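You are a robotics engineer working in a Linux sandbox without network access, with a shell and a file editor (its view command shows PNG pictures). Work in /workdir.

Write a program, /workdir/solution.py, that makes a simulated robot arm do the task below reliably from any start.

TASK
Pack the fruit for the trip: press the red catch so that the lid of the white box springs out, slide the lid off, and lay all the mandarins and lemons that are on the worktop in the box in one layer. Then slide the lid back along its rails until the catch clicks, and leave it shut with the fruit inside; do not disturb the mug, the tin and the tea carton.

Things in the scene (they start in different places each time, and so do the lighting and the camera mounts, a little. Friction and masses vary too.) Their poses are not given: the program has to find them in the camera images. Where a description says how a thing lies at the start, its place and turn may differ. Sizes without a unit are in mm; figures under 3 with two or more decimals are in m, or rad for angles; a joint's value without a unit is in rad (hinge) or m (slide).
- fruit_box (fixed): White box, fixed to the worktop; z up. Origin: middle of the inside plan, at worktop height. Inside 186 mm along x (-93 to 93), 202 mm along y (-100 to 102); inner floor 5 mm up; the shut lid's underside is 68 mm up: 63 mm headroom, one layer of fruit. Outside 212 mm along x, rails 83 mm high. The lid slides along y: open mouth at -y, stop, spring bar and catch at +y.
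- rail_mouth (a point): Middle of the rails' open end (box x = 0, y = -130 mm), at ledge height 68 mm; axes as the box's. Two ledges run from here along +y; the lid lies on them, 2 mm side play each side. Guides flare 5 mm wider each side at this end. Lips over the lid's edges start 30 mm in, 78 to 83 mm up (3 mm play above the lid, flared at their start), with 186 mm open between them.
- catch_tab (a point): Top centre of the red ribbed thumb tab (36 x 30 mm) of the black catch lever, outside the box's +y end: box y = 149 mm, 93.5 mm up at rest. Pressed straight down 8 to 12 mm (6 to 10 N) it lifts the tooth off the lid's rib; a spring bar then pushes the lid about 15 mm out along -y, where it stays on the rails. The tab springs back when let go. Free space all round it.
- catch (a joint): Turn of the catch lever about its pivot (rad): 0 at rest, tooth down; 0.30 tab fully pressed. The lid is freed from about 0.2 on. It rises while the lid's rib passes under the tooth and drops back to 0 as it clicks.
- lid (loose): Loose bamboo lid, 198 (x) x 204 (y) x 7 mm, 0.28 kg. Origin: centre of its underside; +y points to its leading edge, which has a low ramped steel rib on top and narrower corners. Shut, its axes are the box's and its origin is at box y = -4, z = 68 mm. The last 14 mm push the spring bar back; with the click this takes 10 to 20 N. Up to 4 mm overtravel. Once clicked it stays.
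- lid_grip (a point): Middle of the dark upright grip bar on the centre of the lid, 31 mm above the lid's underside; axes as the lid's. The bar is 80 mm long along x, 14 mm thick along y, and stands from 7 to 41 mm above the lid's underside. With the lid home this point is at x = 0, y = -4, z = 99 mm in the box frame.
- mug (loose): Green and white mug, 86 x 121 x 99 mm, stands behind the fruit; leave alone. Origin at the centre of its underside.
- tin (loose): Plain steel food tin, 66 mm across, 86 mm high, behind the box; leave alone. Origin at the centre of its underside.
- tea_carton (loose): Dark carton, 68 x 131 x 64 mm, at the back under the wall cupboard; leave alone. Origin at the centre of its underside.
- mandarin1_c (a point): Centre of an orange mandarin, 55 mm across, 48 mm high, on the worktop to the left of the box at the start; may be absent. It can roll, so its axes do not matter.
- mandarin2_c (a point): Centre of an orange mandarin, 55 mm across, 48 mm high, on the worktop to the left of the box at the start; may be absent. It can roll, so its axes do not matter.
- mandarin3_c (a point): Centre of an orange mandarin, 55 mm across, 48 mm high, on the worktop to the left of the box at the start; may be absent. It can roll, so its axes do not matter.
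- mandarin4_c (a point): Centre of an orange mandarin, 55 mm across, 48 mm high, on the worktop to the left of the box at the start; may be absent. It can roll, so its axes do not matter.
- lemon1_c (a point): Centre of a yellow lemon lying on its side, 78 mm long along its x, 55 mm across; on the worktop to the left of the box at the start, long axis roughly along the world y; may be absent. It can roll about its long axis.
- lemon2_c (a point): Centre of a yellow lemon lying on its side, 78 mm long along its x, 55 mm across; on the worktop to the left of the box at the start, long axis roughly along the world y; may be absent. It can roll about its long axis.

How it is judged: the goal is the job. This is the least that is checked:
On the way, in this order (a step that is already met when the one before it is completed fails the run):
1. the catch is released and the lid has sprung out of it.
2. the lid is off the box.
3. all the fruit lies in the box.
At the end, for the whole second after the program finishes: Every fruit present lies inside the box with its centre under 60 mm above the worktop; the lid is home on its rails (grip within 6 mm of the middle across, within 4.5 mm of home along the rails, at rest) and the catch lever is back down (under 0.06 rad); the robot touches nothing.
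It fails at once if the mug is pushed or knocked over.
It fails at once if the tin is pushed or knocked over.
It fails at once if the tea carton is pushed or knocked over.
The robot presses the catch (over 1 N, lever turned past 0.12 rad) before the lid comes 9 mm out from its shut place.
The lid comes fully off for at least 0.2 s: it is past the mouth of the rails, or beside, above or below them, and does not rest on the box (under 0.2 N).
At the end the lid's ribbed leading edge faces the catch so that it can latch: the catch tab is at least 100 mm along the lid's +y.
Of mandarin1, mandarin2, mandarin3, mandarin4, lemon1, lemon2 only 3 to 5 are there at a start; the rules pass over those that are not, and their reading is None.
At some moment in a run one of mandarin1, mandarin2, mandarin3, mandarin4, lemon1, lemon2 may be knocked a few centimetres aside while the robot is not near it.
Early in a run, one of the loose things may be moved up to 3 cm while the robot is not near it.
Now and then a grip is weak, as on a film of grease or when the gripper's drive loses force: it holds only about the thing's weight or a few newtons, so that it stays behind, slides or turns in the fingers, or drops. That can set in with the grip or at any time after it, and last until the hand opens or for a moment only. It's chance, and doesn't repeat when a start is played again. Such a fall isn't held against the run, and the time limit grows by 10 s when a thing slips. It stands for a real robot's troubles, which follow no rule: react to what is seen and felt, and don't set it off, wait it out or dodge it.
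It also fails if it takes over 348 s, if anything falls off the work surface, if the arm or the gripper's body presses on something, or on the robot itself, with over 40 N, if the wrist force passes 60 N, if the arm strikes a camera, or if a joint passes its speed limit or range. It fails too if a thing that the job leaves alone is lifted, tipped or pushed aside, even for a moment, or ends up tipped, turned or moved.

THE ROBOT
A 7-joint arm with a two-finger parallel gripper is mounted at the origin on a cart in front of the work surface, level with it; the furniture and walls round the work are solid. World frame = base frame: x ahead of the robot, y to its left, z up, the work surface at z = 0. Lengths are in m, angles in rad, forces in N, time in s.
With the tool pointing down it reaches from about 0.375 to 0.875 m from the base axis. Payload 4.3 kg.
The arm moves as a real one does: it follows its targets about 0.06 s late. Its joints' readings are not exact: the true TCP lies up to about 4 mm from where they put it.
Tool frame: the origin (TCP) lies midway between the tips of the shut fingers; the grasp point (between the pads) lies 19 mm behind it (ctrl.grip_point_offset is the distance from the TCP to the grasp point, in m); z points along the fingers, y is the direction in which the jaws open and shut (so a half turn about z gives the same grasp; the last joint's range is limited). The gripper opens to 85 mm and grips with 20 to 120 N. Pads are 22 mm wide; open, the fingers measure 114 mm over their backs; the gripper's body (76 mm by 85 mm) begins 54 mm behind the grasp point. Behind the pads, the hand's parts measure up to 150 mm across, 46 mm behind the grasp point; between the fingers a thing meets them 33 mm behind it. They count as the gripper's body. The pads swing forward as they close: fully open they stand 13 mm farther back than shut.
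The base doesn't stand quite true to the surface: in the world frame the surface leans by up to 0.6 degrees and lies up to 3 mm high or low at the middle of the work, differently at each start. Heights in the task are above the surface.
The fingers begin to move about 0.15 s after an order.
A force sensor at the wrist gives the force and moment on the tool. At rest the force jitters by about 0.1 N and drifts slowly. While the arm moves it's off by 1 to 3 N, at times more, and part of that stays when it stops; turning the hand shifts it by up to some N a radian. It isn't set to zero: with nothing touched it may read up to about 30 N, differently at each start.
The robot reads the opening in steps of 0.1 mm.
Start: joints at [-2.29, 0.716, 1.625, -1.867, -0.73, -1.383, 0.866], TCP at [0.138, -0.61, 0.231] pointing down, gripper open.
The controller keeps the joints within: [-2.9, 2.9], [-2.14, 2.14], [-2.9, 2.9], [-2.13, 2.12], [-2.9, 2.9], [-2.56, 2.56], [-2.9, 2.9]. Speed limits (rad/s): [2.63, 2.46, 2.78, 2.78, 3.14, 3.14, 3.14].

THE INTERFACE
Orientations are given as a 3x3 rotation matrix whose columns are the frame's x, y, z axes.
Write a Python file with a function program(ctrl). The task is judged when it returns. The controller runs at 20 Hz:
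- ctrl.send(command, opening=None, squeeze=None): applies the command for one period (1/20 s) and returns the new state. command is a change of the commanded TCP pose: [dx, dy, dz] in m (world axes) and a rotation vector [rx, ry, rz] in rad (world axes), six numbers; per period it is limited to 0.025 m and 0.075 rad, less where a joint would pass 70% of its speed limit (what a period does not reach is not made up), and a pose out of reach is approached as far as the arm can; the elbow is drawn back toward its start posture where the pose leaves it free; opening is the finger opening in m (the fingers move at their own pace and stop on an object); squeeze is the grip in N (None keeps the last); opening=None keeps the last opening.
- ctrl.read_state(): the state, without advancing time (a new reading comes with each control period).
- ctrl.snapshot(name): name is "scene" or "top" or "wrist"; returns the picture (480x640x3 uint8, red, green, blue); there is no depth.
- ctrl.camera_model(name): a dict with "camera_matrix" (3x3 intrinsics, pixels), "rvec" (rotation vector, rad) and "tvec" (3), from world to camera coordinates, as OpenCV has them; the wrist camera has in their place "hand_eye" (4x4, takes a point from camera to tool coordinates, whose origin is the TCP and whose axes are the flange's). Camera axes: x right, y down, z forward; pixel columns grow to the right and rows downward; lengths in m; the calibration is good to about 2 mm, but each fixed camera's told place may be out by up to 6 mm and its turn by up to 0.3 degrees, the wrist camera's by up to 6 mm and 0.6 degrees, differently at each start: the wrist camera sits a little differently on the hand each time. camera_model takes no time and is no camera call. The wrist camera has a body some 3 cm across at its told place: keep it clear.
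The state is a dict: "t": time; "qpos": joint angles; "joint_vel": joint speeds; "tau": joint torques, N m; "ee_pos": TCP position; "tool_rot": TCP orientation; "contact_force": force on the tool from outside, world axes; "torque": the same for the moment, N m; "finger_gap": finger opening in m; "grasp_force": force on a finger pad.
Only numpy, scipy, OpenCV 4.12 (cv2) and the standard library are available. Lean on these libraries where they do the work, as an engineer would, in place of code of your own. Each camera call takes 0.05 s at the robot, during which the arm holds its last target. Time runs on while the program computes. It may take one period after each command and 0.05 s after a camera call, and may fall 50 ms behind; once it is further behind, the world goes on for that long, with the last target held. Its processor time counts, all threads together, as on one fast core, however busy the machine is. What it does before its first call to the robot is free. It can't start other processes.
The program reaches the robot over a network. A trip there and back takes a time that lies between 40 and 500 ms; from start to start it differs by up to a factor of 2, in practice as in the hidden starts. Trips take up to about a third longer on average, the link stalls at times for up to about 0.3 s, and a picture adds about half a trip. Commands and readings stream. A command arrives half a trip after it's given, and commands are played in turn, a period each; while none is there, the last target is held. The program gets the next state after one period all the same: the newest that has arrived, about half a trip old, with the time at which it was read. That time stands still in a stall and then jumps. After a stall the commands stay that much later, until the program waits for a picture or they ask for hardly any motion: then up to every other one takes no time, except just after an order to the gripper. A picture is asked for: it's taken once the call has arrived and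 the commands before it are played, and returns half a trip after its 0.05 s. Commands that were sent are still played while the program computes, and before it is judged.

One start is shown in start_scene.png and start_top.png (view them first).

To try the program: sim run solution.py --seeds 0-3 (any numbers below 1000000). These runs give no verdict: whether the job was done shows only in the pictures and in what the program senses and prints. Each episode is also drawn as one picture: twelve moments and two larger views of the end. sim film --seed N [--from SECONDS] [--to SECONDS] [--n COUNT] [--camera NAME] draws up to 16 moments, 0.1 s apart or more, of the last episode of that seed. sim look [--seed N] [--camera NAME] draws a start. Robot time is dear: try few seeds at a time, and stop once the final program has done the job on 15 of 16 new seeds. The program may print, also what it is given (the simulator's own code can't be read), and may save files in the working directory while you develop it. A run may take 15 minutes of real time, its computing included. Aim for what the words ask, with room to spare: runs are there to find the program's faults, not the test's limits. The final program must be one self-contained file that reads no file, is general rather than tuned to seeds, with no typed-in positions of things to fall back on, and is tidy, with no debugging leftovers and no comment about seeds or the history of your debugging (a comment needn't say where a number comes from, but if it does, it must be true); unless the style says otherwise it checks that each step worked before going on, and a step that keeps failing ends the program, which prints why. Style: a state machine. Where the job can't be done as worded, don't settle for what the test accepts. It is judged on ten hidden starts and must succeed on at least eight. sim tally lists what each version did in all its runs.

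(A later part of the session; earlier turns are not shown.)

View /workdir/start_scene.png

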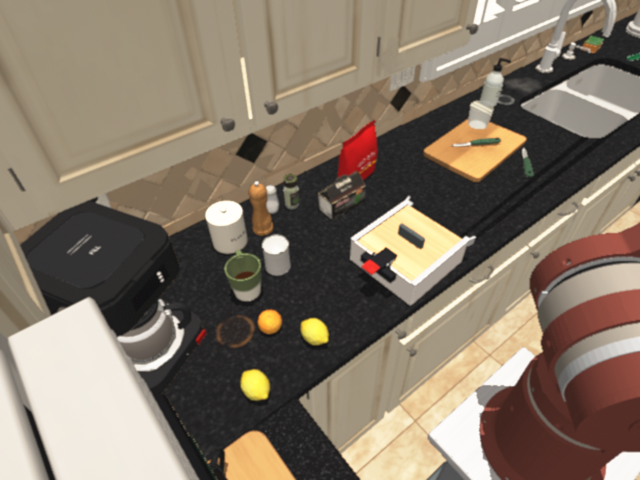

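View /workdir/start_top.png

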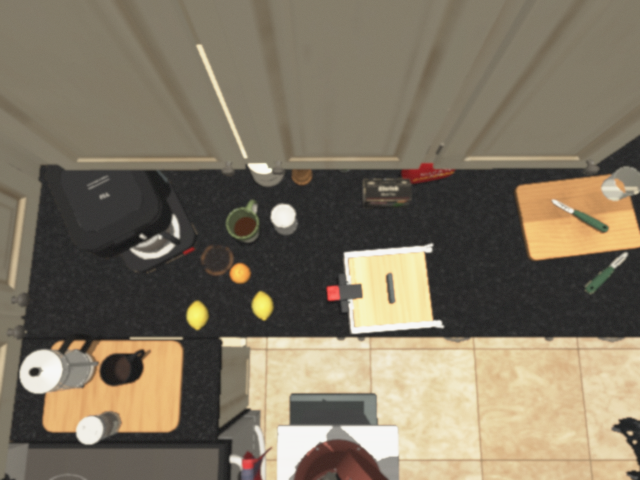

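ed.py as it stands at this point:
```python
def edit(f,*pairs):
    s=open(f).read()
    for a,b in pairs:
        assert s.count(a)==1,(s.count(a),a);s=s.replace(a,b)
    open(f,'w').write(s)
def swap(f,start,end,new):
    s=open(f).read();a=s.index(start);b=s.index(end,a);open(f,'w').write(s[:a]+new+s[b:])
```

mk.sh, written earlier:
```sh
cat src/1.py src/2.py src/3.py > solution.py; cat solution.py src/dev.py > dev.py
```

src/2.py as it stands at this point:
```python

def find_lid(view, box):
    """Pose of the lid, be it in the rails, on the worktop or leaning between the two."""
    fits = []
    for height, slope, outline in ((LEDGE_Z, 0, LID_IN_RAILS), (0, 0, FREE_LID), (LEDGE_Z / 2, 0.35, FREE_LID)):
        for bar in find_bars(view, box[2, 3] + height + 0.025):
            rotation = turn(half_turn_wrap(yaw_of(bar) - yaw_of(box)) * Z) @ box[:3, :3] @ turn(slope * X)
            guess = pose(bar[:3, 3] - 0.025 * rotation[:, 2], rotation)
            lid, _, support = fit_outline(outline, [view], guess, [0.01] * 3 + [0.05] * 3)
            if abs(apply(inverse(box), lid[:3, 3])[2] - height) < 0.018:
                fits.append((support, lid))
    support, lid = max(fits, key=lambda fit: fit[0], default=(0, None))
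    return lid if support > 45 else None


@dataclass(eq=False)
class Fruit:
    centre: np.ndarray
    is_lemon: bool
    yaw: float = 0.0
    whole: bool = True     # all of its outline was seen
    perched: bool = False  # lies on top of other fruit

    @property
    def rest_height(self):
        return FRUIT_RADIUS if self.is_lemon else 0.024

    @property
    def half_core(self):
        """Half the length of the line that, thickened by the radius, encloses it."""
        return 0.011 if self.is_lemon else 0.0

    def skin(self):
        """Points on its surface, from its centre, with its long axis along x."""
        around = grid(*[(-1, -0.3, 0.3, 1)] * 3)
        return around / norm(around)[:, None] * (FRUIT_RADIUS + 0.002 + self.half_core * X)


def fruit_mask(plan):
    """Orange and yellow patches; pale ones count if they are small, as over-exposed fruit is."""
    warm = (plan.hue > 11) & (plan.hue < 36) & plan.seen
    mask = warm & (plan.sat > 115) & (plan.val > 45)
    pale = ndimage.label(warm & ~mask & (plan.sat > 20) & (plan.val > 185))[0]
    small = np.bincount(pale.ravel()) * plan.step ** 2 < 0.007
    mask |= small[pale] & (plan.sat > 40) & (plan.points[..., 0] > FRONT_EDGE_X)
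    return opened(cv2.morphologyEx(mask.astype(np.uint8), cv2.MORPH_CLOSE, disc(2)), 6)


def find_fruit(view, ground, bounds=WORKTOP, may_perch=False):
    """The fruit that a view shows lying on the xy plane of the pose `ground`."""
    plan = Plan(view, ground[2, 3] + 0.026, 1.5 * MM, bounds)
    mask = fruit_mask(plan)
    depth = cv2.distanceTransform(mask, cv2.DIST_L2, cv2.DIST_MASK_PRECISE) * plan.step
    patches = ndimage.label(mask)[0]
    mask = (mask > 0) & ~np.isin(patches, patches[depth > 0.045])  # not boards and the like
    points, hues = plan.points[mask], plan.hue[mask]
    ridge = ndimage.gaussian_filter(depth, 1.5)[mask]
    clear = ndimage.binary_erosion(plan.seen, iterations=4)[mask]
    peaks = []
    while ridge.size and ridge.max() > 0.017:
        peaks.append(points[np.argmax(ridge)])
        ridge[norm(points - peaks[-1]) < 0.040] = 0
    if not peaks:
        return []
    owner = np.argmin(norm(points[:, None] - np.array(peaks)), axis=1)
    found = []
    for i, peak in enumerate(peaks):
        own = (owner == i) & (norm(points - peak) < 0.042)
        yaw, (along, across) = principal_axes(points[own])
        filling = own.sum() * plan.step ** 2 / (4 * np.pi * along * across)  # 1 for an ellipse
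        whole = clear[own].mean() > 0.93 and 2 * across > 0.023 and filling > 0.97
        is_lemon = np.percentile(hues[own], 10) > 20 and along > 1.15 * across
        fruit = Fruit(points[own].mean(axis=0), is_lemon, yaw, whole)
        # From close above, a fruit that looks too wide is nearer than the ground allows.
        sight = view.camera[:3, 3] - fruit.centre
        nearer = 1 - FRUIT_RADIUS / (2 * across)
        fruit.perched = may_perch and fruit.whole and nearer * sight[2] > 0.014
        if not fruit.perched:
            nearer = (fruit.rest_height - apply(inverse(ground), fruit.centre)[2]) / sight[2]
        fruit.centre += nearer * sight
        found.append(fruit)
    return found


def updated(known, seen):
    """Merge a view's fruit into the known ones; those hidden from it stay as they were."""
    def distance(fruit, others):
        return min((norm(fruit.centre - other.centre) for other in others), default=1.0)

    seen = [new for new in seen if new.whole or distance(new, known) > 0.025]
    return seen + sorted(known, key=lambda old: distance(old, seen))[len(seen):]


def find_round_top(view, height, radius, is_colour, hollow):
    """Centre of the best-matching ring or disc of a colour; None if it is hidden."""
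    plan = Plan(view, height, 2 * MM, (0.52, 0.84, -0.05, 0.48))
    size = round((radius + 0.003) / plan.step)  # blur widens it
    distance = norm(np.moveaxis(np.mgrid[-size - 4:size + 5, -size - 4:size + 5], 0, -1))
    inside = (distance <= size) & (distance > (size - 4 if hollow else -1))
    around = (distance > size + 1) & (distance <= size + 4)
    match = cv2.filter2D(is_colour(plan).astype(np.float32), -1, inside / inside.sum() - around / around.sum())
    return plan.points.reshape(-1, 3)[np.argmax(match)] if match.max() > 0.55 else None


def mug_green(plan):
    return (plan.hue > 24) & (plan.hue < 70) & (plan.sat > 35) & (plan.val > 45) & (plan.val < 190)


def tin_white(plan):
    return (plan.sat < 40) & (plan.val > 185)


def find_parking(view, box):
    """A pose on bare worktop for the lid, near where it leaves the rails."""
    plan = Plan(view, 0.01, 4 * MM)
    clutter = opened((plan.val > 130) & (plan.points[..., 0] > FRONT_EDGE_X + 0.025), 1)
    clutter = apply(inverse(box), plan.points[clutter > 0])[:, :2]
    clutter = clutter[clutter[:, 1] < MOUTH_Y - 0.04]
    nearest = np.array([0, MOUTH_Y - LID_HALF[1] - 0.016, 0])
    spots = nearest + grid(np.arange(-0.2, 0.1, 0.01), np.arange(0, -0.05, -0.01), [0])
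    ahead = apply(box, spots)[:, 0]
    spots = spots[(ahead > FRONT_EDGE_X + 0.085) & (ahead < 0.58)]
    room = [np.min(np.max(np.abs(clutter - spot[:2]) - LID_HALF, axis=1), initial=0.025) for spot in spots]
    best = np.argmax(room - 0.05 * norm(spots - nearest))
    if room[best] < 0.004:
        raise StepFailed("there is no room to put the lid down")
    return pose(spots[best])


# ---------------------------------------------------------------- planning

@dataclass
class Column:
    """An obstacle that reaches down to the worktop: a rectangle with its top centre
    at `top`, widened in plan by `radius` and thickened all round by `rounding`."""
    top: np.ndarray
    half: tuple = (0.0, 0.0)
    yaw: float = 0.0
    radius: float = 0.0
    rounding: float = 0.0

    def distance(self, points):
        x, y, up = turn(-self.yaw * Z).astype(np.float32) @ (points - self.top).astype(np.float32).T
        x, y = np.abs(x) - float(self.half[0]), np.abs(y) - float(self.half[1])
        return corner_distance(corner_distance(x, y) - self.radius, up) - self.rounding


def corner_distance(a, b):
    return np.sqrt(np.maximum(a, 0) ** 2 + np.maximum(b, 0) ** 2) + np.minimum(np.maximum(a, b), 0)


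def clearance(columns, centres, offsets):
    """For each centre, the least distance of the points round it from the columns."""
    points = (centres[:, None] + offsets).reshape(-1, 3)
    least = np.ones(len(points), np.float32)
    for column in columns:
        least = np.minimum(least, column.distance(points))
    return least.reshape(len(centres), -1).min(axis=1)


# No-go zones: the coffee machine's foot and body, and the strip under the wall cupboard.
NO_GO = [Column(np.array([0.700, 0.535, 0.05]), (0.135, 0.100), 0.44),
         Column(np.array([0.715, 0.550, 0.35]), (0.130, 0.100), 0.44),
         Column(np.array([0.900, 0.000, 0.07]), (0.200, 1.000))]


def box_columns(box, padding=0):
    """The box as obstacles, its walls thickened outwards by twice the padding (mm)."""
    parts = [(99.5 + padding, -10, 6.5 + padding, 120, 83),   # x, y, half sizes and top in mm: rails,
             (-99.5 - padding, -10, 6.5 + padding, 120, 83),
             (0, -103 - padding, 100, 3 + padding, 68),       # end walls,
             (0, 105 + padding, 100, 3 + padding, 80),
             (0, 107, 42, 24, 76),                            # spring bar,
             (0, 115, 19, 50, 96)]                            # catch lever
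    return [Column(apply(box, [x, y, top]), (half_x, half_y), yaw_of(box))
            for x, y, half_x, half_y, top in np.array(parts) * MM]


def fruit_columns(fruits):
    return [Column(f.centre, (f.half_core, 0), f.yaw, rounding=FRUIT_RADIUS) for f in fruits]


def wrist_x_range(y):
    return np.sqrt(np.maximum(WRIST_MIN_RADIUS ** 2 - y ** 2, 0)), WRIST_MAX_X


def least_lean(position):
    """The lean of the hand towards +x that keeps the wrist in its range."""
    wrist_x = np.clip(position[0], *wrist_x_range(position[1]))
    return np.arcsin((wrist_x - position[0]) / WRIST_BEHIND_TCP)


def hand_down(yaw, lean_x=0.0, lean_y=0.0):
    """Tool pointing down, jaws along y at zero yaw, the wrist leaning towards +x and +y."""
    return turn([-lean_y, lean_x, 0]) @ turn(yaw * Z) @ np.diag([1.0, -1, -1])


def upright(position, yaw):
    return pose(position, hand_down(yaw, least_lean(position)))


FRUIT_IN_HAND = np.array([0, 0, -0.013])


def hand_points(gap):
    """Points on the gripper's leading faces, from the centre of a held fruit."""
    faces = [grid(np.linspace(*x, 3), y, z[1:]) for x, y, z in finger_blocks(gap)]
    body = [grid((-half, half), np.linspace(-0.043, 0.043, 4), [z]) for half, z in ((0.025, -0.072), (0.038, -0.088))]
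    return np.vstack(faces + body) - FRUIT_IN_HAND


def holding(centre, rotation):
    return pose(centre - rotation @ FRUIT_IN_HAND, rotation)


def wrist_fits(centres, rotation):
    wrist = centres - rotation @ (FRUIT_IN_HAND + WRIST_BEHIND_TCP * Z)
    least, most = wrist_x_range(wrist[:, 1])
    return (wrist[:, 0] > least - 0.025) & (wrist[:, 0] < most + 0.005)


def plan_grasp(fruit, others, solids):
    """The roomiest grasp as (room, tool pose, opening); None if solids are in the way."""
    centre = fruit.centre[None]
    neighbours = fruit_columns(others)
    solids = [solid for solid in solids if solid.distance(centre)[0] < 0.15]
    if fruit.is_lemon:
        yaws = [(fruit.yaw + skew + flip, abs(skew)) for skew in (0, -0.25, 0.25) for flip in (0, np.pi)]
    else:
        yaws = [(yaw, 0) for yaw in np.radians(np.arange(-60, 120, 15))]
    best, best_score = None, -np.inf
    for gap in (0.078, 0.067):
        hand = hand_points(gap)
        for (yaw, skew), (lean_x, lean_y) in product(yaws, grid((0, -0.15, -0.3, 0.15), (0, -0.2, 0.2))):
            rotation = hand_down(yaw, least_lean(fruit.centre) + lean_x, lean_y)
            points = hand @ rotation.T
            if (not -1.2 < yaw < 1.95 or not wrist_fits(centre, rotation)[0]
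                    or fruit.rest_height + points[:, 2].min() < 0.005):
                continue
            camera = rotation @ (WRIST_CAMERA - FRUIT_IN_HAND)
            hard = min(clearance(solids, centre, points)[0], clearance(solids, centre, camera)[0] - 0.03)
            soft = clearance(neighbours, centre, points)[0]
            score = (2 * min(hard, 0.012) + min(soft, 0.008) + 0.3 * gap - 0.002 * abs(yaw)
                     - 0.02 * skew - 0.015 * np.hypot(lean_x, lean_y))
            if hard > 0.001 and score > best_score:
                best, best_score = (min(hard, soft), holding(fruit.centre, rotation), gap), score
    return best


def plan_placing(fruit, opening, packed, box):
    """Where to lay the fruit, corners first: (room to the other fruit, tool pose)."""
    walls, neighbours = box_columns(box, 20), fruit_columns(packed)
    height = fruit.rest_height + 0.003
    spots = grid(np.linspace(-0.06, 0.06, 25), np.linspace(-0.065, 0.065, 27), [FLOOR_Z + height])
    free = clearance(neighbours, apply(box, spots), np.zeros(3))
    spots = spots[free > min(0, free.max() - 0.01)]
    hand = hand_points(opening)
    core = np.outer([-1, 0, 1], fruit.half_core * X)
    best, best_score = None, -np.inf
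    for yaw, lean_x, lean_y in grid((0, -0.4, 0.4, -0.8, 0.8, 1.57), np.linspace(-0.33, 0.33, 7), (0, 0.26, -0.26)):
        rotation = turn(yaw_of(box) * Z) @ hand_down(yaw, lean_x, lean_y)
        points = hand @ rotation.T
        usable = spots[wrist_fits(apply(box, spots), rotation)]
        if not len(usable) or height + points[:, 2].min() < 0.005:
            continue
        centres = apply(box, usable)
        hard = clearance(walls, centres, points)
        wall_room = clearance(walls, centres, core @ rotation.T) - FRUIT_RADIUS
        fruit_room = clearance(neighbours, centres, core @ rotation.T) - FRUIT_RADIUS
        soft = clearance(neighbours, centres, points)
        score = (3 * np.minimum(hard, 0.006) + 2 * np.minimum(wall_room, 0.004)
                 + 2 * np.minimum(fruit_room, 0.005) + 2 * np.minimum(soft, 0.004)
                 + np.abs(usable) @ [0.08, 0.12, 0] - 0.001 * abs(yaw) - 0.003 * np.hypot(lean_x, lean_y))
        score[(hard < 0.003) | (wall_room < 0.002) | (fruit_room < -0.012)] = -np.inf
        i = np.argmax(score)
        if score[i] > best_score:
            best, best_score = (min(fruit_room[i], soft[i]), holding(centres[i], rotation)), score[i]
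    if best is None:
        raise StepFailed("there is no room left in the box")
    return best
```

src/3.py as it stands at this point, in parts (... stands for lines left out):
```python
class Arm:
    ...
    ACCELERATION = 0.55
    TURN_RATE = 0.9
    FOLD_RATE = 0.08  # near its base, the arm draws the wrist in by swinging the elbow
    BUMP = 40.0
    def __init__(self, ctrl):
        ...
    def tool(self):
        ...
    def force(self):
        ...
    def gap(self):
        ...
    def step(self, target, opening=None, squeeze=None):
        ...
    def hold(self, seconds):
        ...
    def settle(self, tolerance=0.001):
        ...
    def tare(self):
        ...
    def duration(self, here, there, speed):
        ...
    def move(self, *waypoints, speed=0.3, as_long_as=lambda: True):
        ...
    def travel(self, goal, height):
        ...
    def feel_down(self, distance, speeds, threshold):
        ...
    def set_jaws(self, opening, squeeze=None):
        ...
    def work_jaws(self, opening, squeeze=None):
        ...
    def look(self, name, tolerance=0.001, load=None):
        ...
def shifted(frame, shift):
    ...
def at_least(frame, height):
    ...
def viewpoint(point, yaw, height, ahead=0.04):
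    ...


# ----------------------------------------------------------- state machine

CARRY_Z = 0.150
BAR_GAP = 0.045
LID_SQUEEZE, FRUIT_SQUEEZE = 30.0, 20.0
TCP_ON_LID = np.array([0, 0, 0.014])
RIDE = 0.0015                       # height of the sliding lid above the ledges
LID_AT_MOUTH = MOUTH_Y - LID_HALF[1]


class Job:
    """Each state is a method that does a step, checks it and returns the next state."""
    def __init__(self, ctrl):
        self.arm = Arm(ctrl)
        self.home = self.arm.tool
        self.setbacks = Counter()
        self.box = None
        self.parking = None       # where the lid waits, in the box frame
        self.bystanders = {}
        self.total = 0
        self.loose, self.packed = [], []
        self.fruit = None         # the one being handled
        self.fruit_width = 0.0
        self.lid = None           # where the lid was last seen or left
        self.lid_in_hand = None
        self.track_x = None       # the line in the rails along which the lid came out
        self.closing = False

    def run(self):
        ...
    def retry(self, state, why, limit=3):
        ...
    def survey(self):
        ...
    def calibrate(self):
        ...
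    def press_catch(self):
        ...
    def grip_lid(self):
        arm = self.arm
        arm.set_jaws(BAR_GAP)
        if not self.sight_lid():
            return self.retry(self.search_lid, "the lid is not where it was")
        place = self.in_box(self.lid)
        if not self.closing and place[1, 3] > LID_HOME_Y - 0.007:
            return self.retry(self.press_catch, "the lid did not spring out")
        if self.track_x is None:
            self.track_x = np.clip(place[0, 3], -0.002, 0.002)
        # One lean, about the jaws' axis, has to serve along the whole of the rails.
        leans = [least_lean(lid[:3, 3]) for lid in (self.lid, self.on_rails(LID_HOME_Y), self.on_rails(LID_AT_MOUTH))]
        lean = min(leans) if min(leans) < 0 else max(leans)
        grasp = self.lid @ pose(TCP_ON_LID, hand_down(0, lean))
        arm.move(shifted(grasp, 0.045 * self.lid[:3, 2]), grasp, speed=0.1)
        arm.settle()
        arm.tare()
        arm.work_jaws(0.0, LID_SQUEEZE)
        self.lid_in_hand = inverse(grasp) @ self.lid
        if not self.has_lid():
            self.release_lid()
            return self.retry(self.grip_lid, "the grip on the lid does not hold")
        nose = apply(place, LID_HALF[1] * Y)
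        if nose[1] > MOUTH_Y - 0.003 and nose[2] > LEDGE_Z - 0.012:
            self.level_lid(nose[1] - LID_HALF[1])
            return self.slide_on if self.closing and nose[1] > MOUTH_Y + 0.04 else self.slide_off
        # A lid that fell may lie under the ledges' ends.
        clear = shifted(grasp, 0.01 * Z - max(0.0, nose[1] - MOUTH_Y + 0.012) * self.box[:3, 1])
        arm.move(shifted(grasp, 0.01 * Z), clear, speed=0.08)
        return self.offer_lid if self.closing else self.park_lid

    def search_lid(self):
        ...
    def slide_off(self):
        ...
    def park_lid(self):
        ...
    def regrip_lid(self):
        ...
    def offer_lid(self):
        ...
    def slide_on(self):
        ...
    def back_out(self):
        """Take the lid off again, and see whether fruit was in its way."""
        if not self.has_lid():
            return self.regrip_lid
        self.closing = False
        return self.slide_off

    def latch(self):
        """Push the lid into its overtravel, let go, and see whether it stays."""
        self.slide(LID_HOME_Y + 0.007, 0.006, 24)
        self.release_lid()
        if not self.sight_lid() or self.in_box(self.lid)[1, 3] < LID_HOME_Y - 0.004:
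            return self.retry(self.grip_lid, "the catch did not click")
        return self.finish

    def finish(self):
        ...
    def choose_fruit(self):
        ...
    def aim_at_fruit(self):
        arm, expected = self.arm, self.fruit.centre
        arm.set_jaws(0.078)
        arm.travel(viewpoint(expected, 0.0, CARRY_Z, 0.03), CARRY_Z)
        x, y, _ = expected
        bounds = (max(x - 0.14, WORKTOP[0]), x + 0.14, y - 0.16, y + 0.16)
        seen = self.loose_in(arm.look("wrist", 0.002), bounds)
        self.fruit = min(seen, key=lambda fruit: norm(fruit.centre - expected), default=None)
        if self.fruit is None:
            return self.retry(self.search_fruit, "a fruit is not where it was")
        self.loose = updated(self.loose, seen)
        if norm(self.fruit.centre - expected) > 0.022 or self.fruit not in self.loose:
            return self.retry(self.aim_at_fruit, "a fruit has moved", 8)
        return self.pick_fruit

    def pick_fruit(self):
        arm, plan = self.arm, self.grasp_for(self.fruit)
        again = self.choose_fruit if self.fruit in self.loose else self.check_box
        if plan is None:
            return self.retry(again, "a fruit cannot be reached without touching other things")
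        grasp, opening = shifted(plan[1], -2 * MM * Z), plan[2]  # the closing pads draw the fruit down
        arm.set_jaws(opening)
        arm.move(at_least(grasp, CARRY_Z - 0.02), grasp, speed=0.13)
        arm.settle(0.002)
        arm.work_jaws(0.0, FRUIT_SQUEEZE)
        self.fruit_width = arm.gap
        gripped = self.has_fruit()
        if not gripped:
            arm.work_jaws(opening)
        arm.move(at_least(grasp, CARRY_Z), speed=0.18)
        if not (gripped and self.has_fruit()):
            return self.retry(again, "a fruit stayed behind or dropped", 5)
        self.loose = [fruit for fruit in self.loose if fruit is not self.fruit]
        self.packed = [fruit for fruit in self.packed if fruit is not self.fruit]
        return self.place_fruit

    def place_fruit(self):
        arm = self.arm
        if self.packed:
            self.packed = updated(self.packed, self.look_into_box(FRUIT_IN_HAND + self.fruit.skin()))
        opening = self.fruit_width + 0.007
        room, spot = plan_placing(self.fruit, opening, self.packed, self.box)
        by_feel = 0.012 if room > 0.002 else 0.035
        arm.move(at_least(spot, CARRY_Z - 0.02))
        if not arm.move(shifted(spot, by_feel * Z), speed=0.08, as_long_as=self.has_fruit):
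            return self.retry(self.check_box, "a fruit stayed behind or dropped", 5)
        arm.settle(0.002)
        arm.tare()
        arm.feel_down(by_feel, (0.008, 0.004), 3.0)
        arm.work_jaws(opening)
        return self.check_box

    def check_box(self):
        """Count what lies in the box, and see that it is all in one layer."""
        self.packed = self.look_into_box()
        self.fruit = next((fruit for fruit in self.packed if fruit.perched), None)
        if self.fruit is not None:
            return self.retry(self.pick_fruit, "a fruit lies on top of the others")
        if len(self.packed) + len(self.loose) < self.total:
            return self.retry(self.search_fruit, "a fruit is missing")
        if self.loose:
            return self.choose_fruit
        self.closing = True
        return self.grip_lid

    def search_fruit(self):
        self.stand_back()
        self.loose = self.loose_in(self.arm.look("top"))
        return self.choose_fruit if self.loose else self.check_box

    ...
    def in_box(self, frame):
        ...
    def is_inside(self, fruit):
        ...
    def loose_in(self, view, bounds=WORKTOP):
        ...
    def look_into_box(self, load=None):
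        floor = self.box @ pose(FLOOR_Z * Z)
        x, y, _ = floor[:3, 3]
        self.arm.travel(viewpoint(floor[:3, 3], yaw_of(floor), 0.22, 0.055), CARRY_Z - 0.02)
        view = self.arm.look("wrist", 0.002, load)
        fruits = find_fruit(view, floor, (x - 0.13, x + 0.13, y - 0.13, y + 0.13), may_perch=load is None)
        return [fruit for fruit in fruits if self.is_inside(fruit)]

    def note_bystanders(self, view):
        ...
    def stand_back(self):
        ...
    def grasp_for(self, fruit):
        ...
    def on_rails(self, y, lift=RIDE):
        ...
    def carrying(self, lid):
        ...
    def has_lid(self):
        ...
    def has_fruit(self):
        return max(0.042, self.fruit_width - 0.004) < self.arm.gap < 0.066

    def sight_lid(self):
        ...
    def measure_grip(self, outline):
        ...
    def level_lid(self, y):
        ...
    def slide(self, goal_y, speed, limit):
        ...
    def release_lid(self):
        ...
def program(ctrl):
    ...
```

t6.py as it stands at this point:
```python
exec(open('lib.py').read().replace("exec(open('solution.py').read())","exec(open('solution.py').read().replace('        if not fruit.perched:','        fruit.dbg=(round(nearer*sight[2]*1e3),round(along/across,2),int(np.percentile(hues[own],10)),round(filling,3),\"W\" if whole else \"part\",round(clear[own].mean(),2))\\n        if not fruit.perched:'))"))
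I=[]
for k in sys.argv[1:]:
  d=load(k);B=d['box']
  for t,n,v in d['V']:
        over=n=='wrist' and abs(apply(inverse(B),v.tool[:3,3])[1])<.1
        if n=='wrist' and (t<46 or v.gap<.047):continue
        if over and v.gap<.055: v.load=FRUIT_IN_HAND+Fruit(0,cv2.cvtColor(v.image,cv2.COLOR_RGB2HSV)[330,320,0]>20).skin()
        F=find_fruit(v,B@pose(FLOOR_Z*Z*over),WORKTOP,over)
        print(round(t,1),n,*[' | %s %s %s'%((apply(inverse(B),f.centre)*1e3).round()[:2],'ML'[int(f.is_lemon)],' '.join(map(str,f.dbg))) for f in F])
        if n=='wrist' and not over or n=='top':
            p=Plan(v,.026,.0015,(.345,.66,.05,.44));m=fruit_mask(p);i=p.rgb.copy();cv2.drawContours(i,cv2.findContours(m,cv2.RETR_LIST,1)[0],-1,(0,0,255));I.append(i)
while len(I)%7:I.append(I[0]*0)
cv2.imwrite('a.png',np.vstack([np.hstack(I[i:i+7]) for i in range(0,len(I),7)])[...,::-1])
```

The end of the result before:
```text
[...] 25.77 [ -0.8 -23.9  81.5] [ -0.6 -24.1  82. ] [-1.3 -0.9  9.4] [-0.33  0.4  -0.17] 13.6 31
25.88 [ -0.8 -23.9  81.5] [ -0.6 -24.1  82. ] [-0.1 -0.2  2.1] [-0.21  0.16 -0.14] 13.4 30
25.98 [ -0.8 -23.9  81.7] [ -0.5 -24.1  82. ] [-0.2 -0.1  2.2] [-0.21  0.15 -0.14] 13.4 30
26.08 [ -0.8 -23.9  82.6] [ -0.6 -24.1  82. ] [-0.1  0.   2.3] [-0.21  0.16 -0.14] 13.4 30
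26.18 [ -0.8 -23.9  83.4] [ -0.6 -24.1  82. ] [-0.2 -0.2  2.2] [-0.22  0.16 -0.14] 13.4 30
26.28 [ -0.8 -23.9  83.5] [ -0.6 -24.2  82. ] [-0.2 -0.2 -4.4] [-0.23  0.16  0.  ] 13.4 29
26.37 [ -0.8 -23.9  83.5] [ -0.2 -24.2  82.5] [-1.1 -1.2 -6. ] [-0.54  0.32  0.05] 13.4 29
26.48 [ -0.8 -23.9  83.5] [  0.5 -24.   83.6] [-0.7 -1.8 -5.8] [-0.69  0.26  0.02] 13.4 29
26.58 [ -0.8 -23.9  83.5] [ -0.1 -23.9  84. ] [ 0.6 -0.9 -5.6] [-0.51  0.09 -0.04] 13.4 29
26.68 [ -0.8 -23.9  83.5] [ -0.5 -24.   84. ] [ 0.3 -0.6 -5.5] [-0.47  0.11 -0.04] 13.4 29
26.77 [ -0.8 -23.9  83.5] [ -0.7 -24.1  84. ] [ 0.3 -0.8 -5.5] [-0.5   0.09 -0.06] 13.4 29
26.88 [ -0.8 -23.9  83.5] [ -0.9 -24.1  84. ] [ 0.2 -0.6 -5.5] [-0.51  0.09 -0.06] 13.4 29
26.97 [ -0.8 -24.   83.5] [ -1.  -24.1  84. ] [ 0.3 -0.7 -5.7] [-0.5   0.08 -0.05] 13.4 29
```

```bash
cd /workdir; python3 - <<'E'
from ed import *
swap('src/2.py','    fits = []\n','@dataclass(eq','''    fits, spread = [], [0.01] * 3 + [0.05] * 3
    for height, slope in ((LEDGE_Z, 0), (0, 0), (LEDGE_Z / 2, 0.35), (0.75 * LEDGE_Z, 0.18)):
        for bar in find_bars(view, box[2, 3] + height + 0.025):
            rotation = turn(half_turn_wrap(yaw_of(bar) - yaw_of(box)) * Z) @ box[:3, :3] @ turn(slope * X)
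            guess = pose(bar[:3, 3] - 0.025 * rotation[:, 2], rotation)
            outline = LID_IN_RAILS if apply(inverse(box), guess[:3, 3])[1] > MOUTH_Y - 0.04 else FREE_LID
            lid, _, support = fit_outline(outline, [view], guess, spread)
            fits.append((support, outline, lid))
    support, outline, lid = max(fits, key=lambda fit: fit[0], default=(0, None, None))
    return fit_outline(outline, [view], lid, spread, reaches=(6, 4))[0] if support > 55 else None


''')
edit('src/2.py',("def fruit_mask(plan):","def fruit_mask(plan, in_box):"),
("    return opened(cv2.morph","""    if not in_box:  # over the dark worktop the wrist camera can expose fruit to plain white
        white = ndimage.label(~mask & (plan.val > 250))[0]
        mask |= (np.bincount(white.ravel()) * plan.step ** 2 < 0.003)[white] & np.isin(white, white[ndimage.binary_dilation(mask)])
    return opened(cv2.morph"""),("may_perch=False","in_box=False"),("fruit_mask(plan)\n","fruit_mask(plan, in_box)\n"),("may_perch and fruit.whole","in_box and whole"))
edit('src/3.py',("may_perch=load is None","in_box=True"),
("        self.slide(LID_HOME_Y + 0.007, 0.006, 24)\n","        if self.slide(LID_HOME_Y - 0.002, 0.009, 24):\n            self.slide(LID_HOME_Y + 0.005, 0.0025, 21 + 3 * self.setbacks[\"the catch did not click\"])\n"),
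("max(0.042, self.fruit_width - 0.004) < self.arm.gap < 0.066","0.030 < self.arm.gap < 0.066"),
("        gripped = self.has_fruit()\n","        gripped = self.has_fruit() and arm.gap > 0.045 and arm.state[\"grasp_force\"] > FRUIT_SQUEEZE / 2\n"),
("        if not self.has_lid():\n            self.release_lid()","        if not self.has_lid() or arm.state[\"grasp_force\"] < LID_SQUEEZE / 2:\n            self.release_lid()"),
("""        self.fruit = min(seen, key=lambda fruit: norm(fruit.centre - expected), default=None)
        if self.fruit is None:
            return self.retry(self.search_fruit, "a fruit is not where it was")
""","""        just_searched, self.just_searched = self.just_searched, False
        if not seen:
            return self.pick_fruit if just_searched else self.retry(self.search_fruit, "a fruit is not where it was")
        self.fruit = min(seen, key=lambda fruit: norm(fruit.centre - expected))
"""),
("        return self.choose_fruit if self.loose else self.check_box","        self.just_searched = True\n        return self.choose_fruit if self.loose else self.check_box"),
("        self.fruit_width = 0.0\n","        self.fruit_width = 0.0\n        self.placing = None       # (room, tool pose) at which it is to be laid\n        self.just_searched = False\n"),
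)
swap('src/3.py','    def place_fruit(','    def check_box','''    def carry_fruit(self):
        if self.packed:
            self.packed = updated(self.packed, self.look_into_box(FRUIT_IN_HAND + self.fruit.skin()))
        self.placing = plan_placing(self.fruit, self.fruit_width + RELEASE, self.packed, self.box)
        self.arm.move(at_least(self.placing[1], CARRY_Z - 0.02))
        return self.lay_fruit

    def lay_fruit(self):
        """Lower the fruit, the last part by feel: more of it if room is short or it has slipped."""
        arm, width, (room, spot) = self.arm, self.arm.gap, self.placing
        if not self.has_fruit():
            return self.retry(self.check_box, "a fruit stayed behind or dropped", 5)
        slipped = abs(width - self.fruit_width) > 0.8 * MM
        by_feel = 0.026 if slipped or room < 0.001 else 0.013
        if not arm.move(shifted(spot, by_feel * Z), speed=0.08, as_long_as=lambda: abs(arm.gap - width) < MM):
            arm.move(shifted(arm.target, 0.015 * Z))
            return self.retry(self.lay_fruit, "a fruit slipped in the fingers")
        arm.settle(0.002)
        arm.tare()
        arm.feel_down(by_feel, (0.003 if slipped else 0.004,) * 2, 2.5)
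        arm.work_jaws(self.fruit_width + RELEASE)
        return self.check_box

''')
edit('src/3.py',("return self.place_fruit","return self.carry_fruit"),("TCP_ON_LID =","RELEASE = 0.007                     # by how much the jaws open to let a fruit go\nTCP_ON_LID ="))
E
cat > src/inj.py <<'E'
PLAN={422792:[('slide_off',lambda j,y:y<-.212),('carry_fruit',lambda j,y:y<.27)],
      379218:[('offer_lid',lambda j,y:j.arm.target[2,3]>.06),('lay_fruit',lambda j,y:j.arm.target[2,3]<.09 and len(j.packed)==1)],
      535414:[('slide_on',lambda j,y:y>-.219)],
      655081:[('slide_on',lambda j,y:y>-.19),('slide_off',lambda j,y:y<-.08)]}
S={'n':0,'st':'','log':[]}
for name in ('slide_off','carry_fruit','offer_lid','lay_fruit','slide_on'):
    def wrap(f):
        def g(self):
            S['st']=f.__name__
            try: return f(self)
            finally: S['st']=''
        g.__name__=f.__name__;return g
    setattr(Job,name,wrap(getattr(Job,name)))
def step2(self,t,*o):
    j=G['j'];P=PLAN.get(int(abs(self.ctrl.camera_model('top')['tvec'][0])*1e7),[])
    for e in P:
        if e[0]==S['st'] and e[1](j,j.in_box(t)[1,3]): P.remove(e);S['n']=9;o=(self.gap+.014,);print('  INJECT',self.state['t']);break
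    else:
        S['n']-=1
        if o:S['n']=-1
        if S['n']==0:o=(0.,)
    step(self,t,*o)
Arm.step=step2
E
echo 'cat dev.py src/inj.py > inj.py' >> mk.sh; sh mk.sh; sed -i 's/fruit_mask(p)/fruit_mask(p,False)/' t6.py; python3 t6.py 422792 379218 221919 824265| sed -E 's/\| \[[^|]*part 0\.[5678][0-9]? ?//g' | grep wrist
```

```text
51.7 wrist  | [-96. 506.] L 21 1.25 24 0.997 W 1.0  | [-142.  404.] L 5 1.34 23 0.997 W 1.0
66.3 wrist  | [-46. -69.] L 2 1.31 23 0.997 W 1.0
70.7 wrist  | [-96. 506.] L 6 1.32 23 0.998 W 1.0  
79.7 wrist  | [-45. -68.] L 2 1.29 23 0.998 W 0.98
89.5 wrist  | [-45. -68.] L 1 1.31 23 0.998 W 1.0  | [ 52. -58.] L -4 1.34 23 0.998 W 1.0
92.3 wrist  | [ 25. 371.] M 1 1.06 15 0.999 W 1.0  | [-15. 284.] M 2 1.01 15 0.999 W 1.0
99.5 wrist  | [-45. -68.] L 2 1.31 23 0.997 W 1.0  | [ 52. -58.] L -3 1.33 23 0.998 W 1.0
109.9 wrist  | [-46. -69.] L 3 1.3 23 0.997 W 1.0  | [ 51. -58.] L -4 1.34 23 0.998 W 1.0  | [-61.  35.] M -6 1.04 13 0.998 W 1.0
113.5 wrist  | [ 25. 370.] M 0 1.01 23 0.999 W 1.0
126.1 wrist  | [ 25. 371.] M 0 1.01 22 0.999 W 1.0
138.9 wrist  | [ 25. 371.] M 0 1.0 23 0.999 W 1.0
151.6 wrist  | [ 25. 371.] M 1 1.0 23 0.999 W 1.0
53.2 wrist  | [-10. 525.] L 1 1.33 24 0.997 W 1.0  | [-159.  489.] M 4 1.13 16 0.998 part 0.9  | [-41. 412.] M -10 1.17 15 0.996 W 0.94
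70.6 wrist  | [-55. -66.] L 5 1.3 23 0.998 W 1.0
75.5 wrist  | [-160.  488.] M 1 1.01 15 0.998 W 1.0   | [-202.  270.] M -115 1.76 20 0.867 part 0.91
84.3 wrist  | [-55. -66.] L 4 1.3 23 0.997 W 0.99
94.4 wrist  | [-55. -66.] L 7 1.29 23 0.998 W 1.0  | [ 62. -55.] M -9 1.02 13 0.999 W 1.0
98.2 wrist  | [-43. 412.] M -2 1.02 20 0.999 W 1.0  
110.9 wrist  | [-43. 413.] M -3 1.02 21 0.998 W 1.0
123.6 wrist  | [-43. 413.] M -1 1.02 20 0.998 W 1.0  
136.2 wrist  | [-43. 413.] M 0 1.01 21 0.998 W 1.0  
55.5 wrist  | [-136.  498.] L 25 1.3 25 0.995 W 0.93  | [-131.  326.] L 4 1.33 25 0.998 W 1.0
71.7 wrist  | [-48. -59.] L -3 1.32 25 0.997 W 1.0
75.9 wrist  | [-134.  498.] L 3 1.33 26 0.997 W 1.0  
84.9 wrist  | [-44. -60.] L -20 1.28 24 0.99 part 0.93
95.9 wrist  | [-47. -60.] L -2 1.32 25 0.998 W 1.0  | [ 54. -59.] L -4 1.31 24 0.997 W 1.0
101.1 wrist  | [-40. 544.] M -1 1.02 15 0.998 W 1.0  | [ -8. 502.] M 1 1.02 16 0.997 W 1.0
111.0 wrist  | [ 54. -59.] L -6 1.34 24 0.997 W 1.0  | [-47. -59.] L -7 1.32 24 0.996 W 1.0
121.4 wrist  | [-47. -59.] L -5 1.34 25 0.997 W 1.0  | [ 54. -58.] L -5 1.32 25 0.997 W 1.0  | [60. 43.] M -12 1.03 14 0.998 W 1.0
124.7 wrist  | [ -9. 504.] M 3 1.22 15 0.998 W 1.0  | [-19. 342.] M -1 1.02 19 0.999 W 1.0
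132.5 wrist  | [-47. -59.] L -5 1.32 24 0.996 W 1.0  | [ 55. -59.] L -9 1.35 24 0.997 W 1.0  | [60. 42.] M -10 1.03 14 0.999 W 1.0
142.0 wrist  | [-47. -60.] L -5 1.34 25 0.997 W 1.0  | [ 54. -59.] L -5 1.32 25 0.997 W 1.0  | [-63.  37.] M -8 1.04 14 0.999 W 1.0  | [60. 42.] M -9 1.02 14 0.999 W 1.0
147.1 wrist  | [ -8. 502.] M 0 1.02 23 0.998 W 1.0
155.8 wrist  | [-47. -59.] L -6 1.32 24 0.997 W 1.0  | [ 55. -59.] L -9 1.35 24 0.997 W 1.0  | [60. 42.] M -10 1.03 14 0.999 W 1.0  | [-61.  38.] M -37 1.13 14 0.991 part 0.92
166.7 wrist  | [-47. -60.] L -3 1.34 25 0.998 W 1.0  | [ 54. -59.] L -4 1.32 25 0.997 W 1.0  | [-63.  37.] M -11 1.05 14 0.999 W 1.0  | [60. 42.] M -11 1.03 14 0.999 W 1.0  | [10.  2.] M -10 1.01 14 0.999 W 1.0
52.4 wrist  | [-98. 312.] L 5 1.31 24 0.996 W 1.0  | [-242.  504.] M -52 1.31 15 0.953 part 0.02  | [-125.  442.] M 1 1.15 15 0.999 W 1.0  | [-22. 370.] M -18 1.13 14 0.993 part 0.9  
68.7 wrist  | [ 36. 214.] M 25 1.14 24 0.985 part 0.91  | [ 52. -58.] L -19 1.36 24 0.997 W 1.0
72.4 wrist  | [ 41. 220.] L 4 1.31 24 0.997 W 1.0  | [-23. 368.] M 13 1.15 14 0.989 W 1.0
79.8 wrist  | [ 53. -58.] L -19 1.37 24 0.997 W 1.0
90.1 wrist  | [ 53. -58.] L -19 1.36 24 0.996 W 1.0  | [-55. -54.] L -31 1.46 23 0.996 W 1.0
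95.0 wrist  | [-123.  441.] M -1 1.02 14 0.999 W 1.0   
103.6 wrist  | [ 53. -58.] L -16 1.36 24 0.996 W 1.0  | [-53. -54.] L -25 1.35 23 0.995 W 0.94
113.8 wrist  | [ 53. -57.] L -17 1.36 24 0.996 W 1.0  | [59. 46.] M -12 1.02 13 0.999 W 1.0  | [-55. -54.] L -33 1.44 23 0.993 W 1.0
117.9 wrist  | [-29. 446.] M -3 1.09 15 0.998 W 1.0  | [-22. 368.] M 3 1.01 15 0.998 W 1.0
126.6 wrist  | [ 54. -57.] L -19 1.37 24 0.996 W 1.0  | [60. 47.] M -14 1.02 13 0.999 W 1.0  | [-52. -54.] L -30 1.38 23 0.993 W 0.94
137.7 wrist  | [ 53. -57.] L -18 1.35 24 0.997 W 1.0  | [-42.  37.] M -17 1.05 13 0.999 W 1.0  | [59. 47.] M -11 1.01 13 0.999 W 1.0  | [-54. -53.] L -33 1.46 23 0.995 W 1.0
142.2 wrist  | [-30. 445.] M 0 1.09 15 0.996 W 1.0
151.5 wrist  | [ 54. -57.] L -20 1.37 24 0.996 W 1.0  | [-53. -53.] L -21 1.32 23 0.994 W 0.94  | [-41.  37.] M -17 1.06 13 0.999 W 1.0  | [59. 47.] M -12 1.01 13 0.999 W 1.0
166.2 wrist  | [ 52. -57.] L -14 1.35 24 0.997 W 1.0  | [-42.  36.] M -11 1.03 13 0.999 W 1.0  | [-55. -53.] L -23 1.42 23 0.997 W 1.0  | [59. 46.] M -13 1.02 13 0.998 W 1.0  | [14. -4.] M -15 1.0 13 0.999 W 1.0
```

```bash
cd /workdir; time sim run inj.py --seeds 3,5,10,11 > o.txt; grep -v '^ *fruit' o.txt | grep -v -E 's  (choose|aim|pick|carry)'
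```

```text
seed 3: ran (174.51 s, 1.46 s of it while the program computed)
  peaks (forces smoothed over 0.04 s; joint_speed as a share of its limit): {'wrist_N': 26.81, 'joint_speed': 0.47}
  printed:
    key 535414
       0.0 s  survey
       0.2 s  calibrate
         fit [ 561.16 -168.38    0.22    0.17   -0.76    1.88] [ 0.96  0.97  0.3   0.17 -0.13 -0.08] 154
      10.9 s  press_catch
         feel (0.024, (0.007, 0.007), 1.8) 16.5 [-0.55  1.61  3.87]
         feel (0.0095, (0.01, 0.002), 14) None [-4.15  3.59  3.83]
      21.6 s  grip_lid
         fit [ -0.59 -22.01  67.78   0.04  -0.13   0.29]  90
         fit [ -4.84 -25.02  54.35  -4.57  -0.1    0.28]  61
         fit [ -0.59 -22.01  67.77   0.06  -0.14   0.29]  90
         fit [ -0.59 -22.01  67.77   0.05  -0.13   0.29]  90
         fit [ -0.58 -22.01  67.78   0.04  -0.14   0.29]  90
      30.4 s  slide_off
      39.3 s  park_lid
         fit [  -0.92 -245.46   69.2     0.12   -0.23    0.35]  68
         fit [  -9.71 -247.88   31.22    0.08    0.28    0.04]  80
         feel (0.012, (0.0018, 0.0018), 1.8) 3.8 [-2.71  2.73 14.58]
      48.8 s  check_box
         place [-60. -50.  32.] -0.0 [-0.01  0.26] gap 50.9 room 972
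      66.5 s  lay_fruit
         feel (0.013, (0.004, 0.004), 2.5) None [-0.25  0.08 -0.34]
      73.9 s  check_box
         place [ 60. -50.  32.] 0.03 [-0.22  0.25] gap 51.9 room 66
      93.3 s  lay_fruit
         feel (0.013, (0.004, 0.004), 2.5) None [-0.44  0.23 -0.03]
     100.4 s  check_box
         place [55. 40. 32.] -0.42 [-0.21 -0.26] gap 53.2 room 9
     115.7 s  lay_fruit
         feel (0.013, (0.004, 0.004), 2.5) None [ 0.27  0.11 -0.44]
     122.9 s  check_box
     125.6 s  grip_lid
         fit [ -10.55 -247.92    0.15    0.03    0.33    0.06]  144
         fit [ -10.55 -247.92    0.1     0.02    0.33    0.07]  144
         fit [ -10.55 -247.93    0.13    0.08    0.32    0.07]  144
         fit [ -10.55 -247.92    0.14    0.05    0.33    0.07]  144
         fit [ -10.55 -247.92    0.1     0.02    0.33    0.07]  144
     133.9 s  offer_lid
         fit [  -0.43 -245.78   72.88    0.09   -0.16   -0.02]  68
     138.3 s  slide_on
      INJECT 138.2917
              the lid stuck or slipped on its way in
     139.4 s  back_out
     139.4 s  regrip_lid
     140.4 s  grip_lid
         fit [   4.79 -224.55    0.18    0.      0.28   -5.11]  150
         fit [   4.8  -224.56    0.21    0.07    0.28   -5.11]  150
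         fit [   4.79 -224.55    0.21    0.04    0.27   -5.11]  150
         fit [   4.79 -224.55    0.18    0.      0.28   -5.11]  150
     149.2 s  offer_lid
         fit [  -2.58 -245.92   71.8     0.12   -0.12   -0.02]  67
     153.7 s  slide_on
     162.3 s  latch
         fit [-0.77 -4.21 67.94  0.18 -0.12  0.21]  90
         fit [-2.19 -5.74 64.41 -2.07  1.84  0.11]  31
         fit [-0.78 -4.2  67.94  0.19 -0.12  0.21]  90
         fit [-0.78 -4.21 67.94  0.19 -0.12  0.21]  90
         fit [-0.78 -4.21 67.94  0.18 -0.12  0.21]  90
     173.0 s  finish
    Done: 3 pieces of fruit are in the box and the lid is latched.
seed 5: ran (189.47 s, 1.28 s of it while the program computed)
  peaks (forces smoothed over 0.04 s; joint_speed as a share of its limit): {'wrist_N': 25.85, 'joint_speed': 0.41}
  printed:
    key 655081
       0.0 s  survey
       0.4 s  calibrate
         fit [525.83 -60.25  -3.07   0.31  -0.13  -5.1 ] [-1.21  3.94  1.56 -0.12 -0.18 -0.02] 143
      11.4 s  press_catch
         feel (0.024, (0.007, 0.007), 1.8) 10.9 [-0.55  1.2   3.47]
         feel (0.0095, (0.01, 0.002), 14) None [-3.66  1.74  3.89]
      20.3 s  grip_lid
         fit [ -0.61 -22.26  67.41  -0.29   0.16   0.05]  86
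         fit [ -0.63 -22.26  67.37  -0.3    0.16   0.05]  86
         fit [ -0.62 -22.27  67.41  -0.26   0.16   0.04]  86
         fit [ -0.61 -22.27  67.41  -0.28   0.16   0.05]  86
         fit [ -0.61 -22.26  67.41  -0.3    0.16   0.05]  86
      27.3 s  slide_off
      INJECT 29.7583
              the lid stuck or slipped on its way out
      31.0 s  regrip_lid
      31.9 s  grip_lid
         fit [ -1.44 -87.47  66.96  -0.28   0.14  -0.15]  86
         fit [ -1.43 -87.47  66.94  -0.28   0.12  -0.14]  86
         fit [ -1.44 -87.47  66.96  -0.27   0.15  -0.15]  86
         fit [ -1.44 -87.46  66.97  -0.28   0.14  -0.14]  86
         fit [ -1.44 -87.47  66.97  -0.28   0.15  -0.15]  86
      38.4 s  slide_off
      45.1 s  park_lid
         fit [  -1.33 -244.93   68.81    0.08    0.1    -0.33]  77
         fit [   0.48 -248.07   31.92   -0.05   -0.07   -0.02]  77
         feel (0.012, (0.0018, 0.0018), 1.8) 4.5 [-2.81  3.38 17.81]
      54.4 s  check_box
              a fruit has moved
         place [ 50.  -50.   35.5] 0.01 [-0.09  0.27] gap 53.2 room 972
      70.8 s  lay_fruit
         feel (0.026, (0.003, 0.003), 2.5) 24.9 [ 2.81  0.06 11.4 ]
      82.7 s  check_box
         place [-60. -50.  32.] -0.01 [0.13 0.25] gap 52.9 room 45
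      98.0 s  lay_fruit
         feel (0.013, (0.004, 0.004), 2.5) None [-0.02 -0.39 -0.51]
     105.0 s  check_box
         place [-55.  40.  32.] 0.42 [ 0.19 -0.27] gap 50.1 room 10
     121.1 s  lay_fruit
         feel (0.013, (0.004, 0.004), 2.5) None [ 0.03  0.25 -0.1 ]
     128.0 s  check_box
     130.8 s  grip_lid
         fit [  -0.62 -249.01   -0.27   -0.07    0.36   -0.04]  140
         fit [  -0.64 -249.02   -0.24    0.01    0.37   -0.04]  140
         fit [  -0.63 -249.02   -0.23   -0.02    0.36   -0.03]  140
         fit [  -0.62 -249.01   -0.27   -0.07    0.36   -0.04]  140
     138.2 s  offer_lid
         fit [   0.02 -244.75   72.75    0.01    0.12   -0.19]  78
     142.0 s  slide_on
      INJECT 143.475
              the lid stuck or slipped on its way in
     144.7 s  back_out
     144.7 s  slide_off
     148.1 s  park_lid
         fit [   0.74 -239.15   62.21    0.32    0.33   -0.57]  72
         fit [   0.4  -247.89   31.79    0.1     0.01    0.06]  73
         feel (0.012, (0.0018, 0.0018), 1.8) 2.4 [-0.59 -0.11  1.15]
     155.6 s  check_box
     158.8 s  grip_lid
         fit [  -0.55 -254.26   -0.12   -0.25    0.34    0.41]  140
         fit [  -0.55 -254.28   -0.07   -0.16    0.34    0.41]  140
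         fit [  -0.55 -254.27   -0.07   -0.2     0.34    0.41]  140
         fit [  -0.54 -254.26   -0.12   -0.25    0.34    0.41]  140
     166.2 s  offer_lid
         fit [  -0.37 -244.8    72.36    0.01    0.2    -0.22]  78
     169.8 s  slide_on
     177.8 s  latch
         fit [-1.24 -4.47 67.68 -0.11  0.17  0.04]  86
         fit [-1.26 -4.45 67.63 -0.16  0.16  0.06]  86
         fit [-1.25 -4.47 67.67 -0.08  0.17  0.05]  86
         fit [-1.24 -4.47 67.67 -0.1   0.16  0.05]  86
         fit [-1.24 -4.47 67.67 -0.11  0.17  0.04]  86
     187.9 s  finish
    Done: 3 pieces of fruit are in the box and the lid is latched.
seed 10: ran (165.22 s, 1.49 s of it while the program computed)
  peaks (forces smoothed over 0.04 s; joint_speed as a share of its limit): {'wrist_N': 24.21, 'joint_speed': 0.71}
  printed:
    key 422792
       0.0 s  survey
       0.1 s  calibrate
         fit [ 537.21 -114.1    -1.9     0.13    0.25   -7.77] [ 3.46 -3.14  1.38  0.06  0.16 -0.01] 162
      11.9 s  press_catch
         feel (0.024, (0.007, 0.007), 1.8) 9.0 [-3.06  0.78  3.69]
         feel (0.0095, (0.01, 0.002), 14) None [-0.72  4.41  3.79]
      20.2 s  grip_lid
         fit [ -0.86 -21.6   67.3   -0.19  -0.1    0.12]  90
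         fit [ -1.12 -22.54  63.68  -1.31  -0.87   0.38]  65
         fit [ -0.85 -21.61  67.3   -0.15  -0.09   0.11]  90
         fit [ -0.9  -21.6   67.29  -0.17  -0.11   0.11]  90
         fit [ -0.9  -21.6   67.3   -0.19  -0.11   0.12]  90
      26.9 s  slide_off
      INJECT 33.675
              the lid stuck or slipped on its way out
      34.9 s  regrip_lid
      35.9 s  grip_lid
         fit [   2.34 -220.18   34.53   18.67   -0.74    0.22]  135
         fit [   2.35 -220.17   34.48   18.64   -0.74    0.22]  135
         fit [   2.34 -220.21   34.6    18.75   -0.75    0.22]  134
         fit [   2.35 -220.2    34.57   18.71   -0.74    0.22]  135
         fit [   2.34 -220.21   34.59   18.74   -0.75    0.22]  134
      46.7 s  slide_off
      48.6 s  park_lid
         fit [  -0.29 -245.16   65.89    0.03   -2.28    0.19]  81
         fit [  -0.01 -248.17   31.42    0.04   -0.08    0.02]  81
         feel (0.012, (0.0018, 0.0018), 1.8) 4.4 [-3.12  3.16 15.61]
      57.8 s  check_box
         place [-50.  -50.   35.5] 0.0 [0.03 0.25] gap 53.2 room 972
      INJECT 70.5167
      72.3 s  lay_fruit
              a fruit stayed behind or dropped
      72.3 s  check_box
              a fruit is missing
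      74.7 s  search_fruit
         place [-50.  -50.   35.5] 0.0 [0.03 0.25] gap 53.2 room 972
      95.3 s  lay_fruit
         feel (0.013, (0.004, 0.004), 2.5) None [-0.14 -0.13  0.03]
     102.4 s  check_box
              a fruit is missing
     105.4 s  search_fruit
         place [ 60. -50.  32.] 0.03 [-0.18  0.28] gap 49.8 room 44
     124.4 s  lay_fruit
         feel (0.013, (0.004, 0.004), 2.5) None [-0.58 -0.14  1.17]
     131.4 s  check_box
              a fruit is missing
     134.0 s  search_fruit
         place [55. 40. 32.] -0.42 [-0.25 -0.22] gap 49.5 room 9
     154.2 s  lay_fruit
         feel (0.013, (0.004, 0.004), 2.5) 12.6 [-0.9   0.67  2.76]
     161.1 s  check_box
    Giving up a fruit is missing
seed 11: ran (161.68 s, 1.63 s of it while the program computed)
  peaks (forces smoothed over 0.04 s; joint_speed as a share of its limit): {'wrist_N': 24.03, 'joint_speed': 0.58}
  printed:
    key 379218
       0.0 s  survey
       0.2 s  calibrate
         fit [ 527.63 -151.28   -3.15   -0.35   -0.3   -10.75] [-0.55 -3.78 -0.45  0.15 -0.54 -0.19] 146
      10.7 s  press_catch
         feel (0.024, (0.007, 0.007), 1.8) 11.5 [2.94 1.04 3.45]
         feel (0.0095, (0.01, 0.002), 14) None [-0.26 -2.41  3.92]
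      19.7 s  grip_lid
         fit [ -0.7  -22.1   67.05   0.07  -0.12   0.14]  88
         fit [ -1.56 -23.69  60.87  -1.85  -0.73   0.33]  64
         fit [ -0.72 -22.1   67.02   0.08  -0.24   0.14]  88
         fit [ -0.72 -22.09  67.01   0.07  -0.24   0.14]  88
         fit [ -0.69 -22.1   67.05   0.06  -0.12   0.14]  88
      26.2 s  slide_off
      35.0 s  park_lid
         fit [  -0.93 -244.79   68.33    0.04   -0.15    0.23]  78
         fit [  10.36 -248.27   31.49    0.01   -0.02    0.03]  81
         feel (0.012, (0.0018, 0.0018), 1.8) 5.2 [-2.88  2.81 12.6 ]
      45.6 s  check_box
         place [-50.  -50.   35.5] 0.0 [0.05 0.25] gap 52.1 room 972
      62.1 s  lay_fruit
         feel (0.013, (0.004, 0.004), 2.5) None [ 0.51 -0.09  0.34]
      69.0 s  check_box
         place [ 60. -50.  32.] 0.01 [-0.06  0.27] gap 52.3 room 50
      88.1 s  lay_fruit
      INJECT 89.1083
              a fruit slipped in the fingers
      89.8 s  lay_fruit
              a fruit stayed behind or dropped
      89.8 s  check_box
         place [ 40. -50.  32.] 0.4 [-0.06  0.27] gap 53.2 room 5
     105.7 s  lay_fruit
         feel (0.013, (0.004, 0.004), 2.5) None [-0.   -0.23 -0.13]
     113.1 s  check_box
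     115.8 s  grip_lid
         fit [   9.94 -249.15   -1.19    0.09    0.01    0.14]  139
         fit [   9.93 -249.16   -1.14    0.17    0.01    0.14]  139
         fit [   9.93 -249.15   -1.13    0.13    0.01    0.14]  139
         fit [   9.94 -249.15   -1.18    0.09    0.01    0.14]  139
     124.0 s  offer_lid
      INJECT 124.625
         fit [  11.75 -251.74   -2.18   -0.03   -0.29    0.01]  103
              the lid dropped
     126.3 s  regrip_lid
     127.1 s  grip_lid
         fit [  12.35 -252.31   -0.68    0.08   -0.1    -0.06]  136
         fit [  12.34 -252.32   -0.64    0.14   -0.1    -0.06]  136
         fit [  12.34 -252.31   -0.64    0.12   -0.1    -0.06]  136
         fit [  12.34 -252.31   -0.68    0.08   -0.1    -0.06]  136
     135.5 s  offer_lid
         fit [  -1.68 -245.11   72.39    0.05   -0.17   -0.05]  74
     139.5 s  slide_on
     149.4 s  latch
         fit [-0.88 -4.24 67.34  0.22 -0.14  0.11]  88
         fit [-4.88 -6.96 54.57 -4.   -0.92  0.02]  41
         fit [-0.88 -4.24 67.32  0.23 -0.15  0.12]  88
         fit [-0.88 -4.24 67.34  0.23 -0.13  0.11]  88
         fit [-0.88 -4.24 67.34  0.22 -0.14  0.11]  88
     160.2 s  finish
    Done: 3 pieces of fruit are in the box and the lid is latched.
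seed 3 drawn, picture: /workdir/pics/film_24_3.png
seed 5 drawn, picture: /workdir/pics/film_24_5.png
seed 10 drawn, picture: /workdir/pics/film_24_10.png
seed 11 drawn, picture: /workdir/pics/film_24_11.png
4 run

real	8m22.434s
user	0m0.043s
sys	0m0.046s
```

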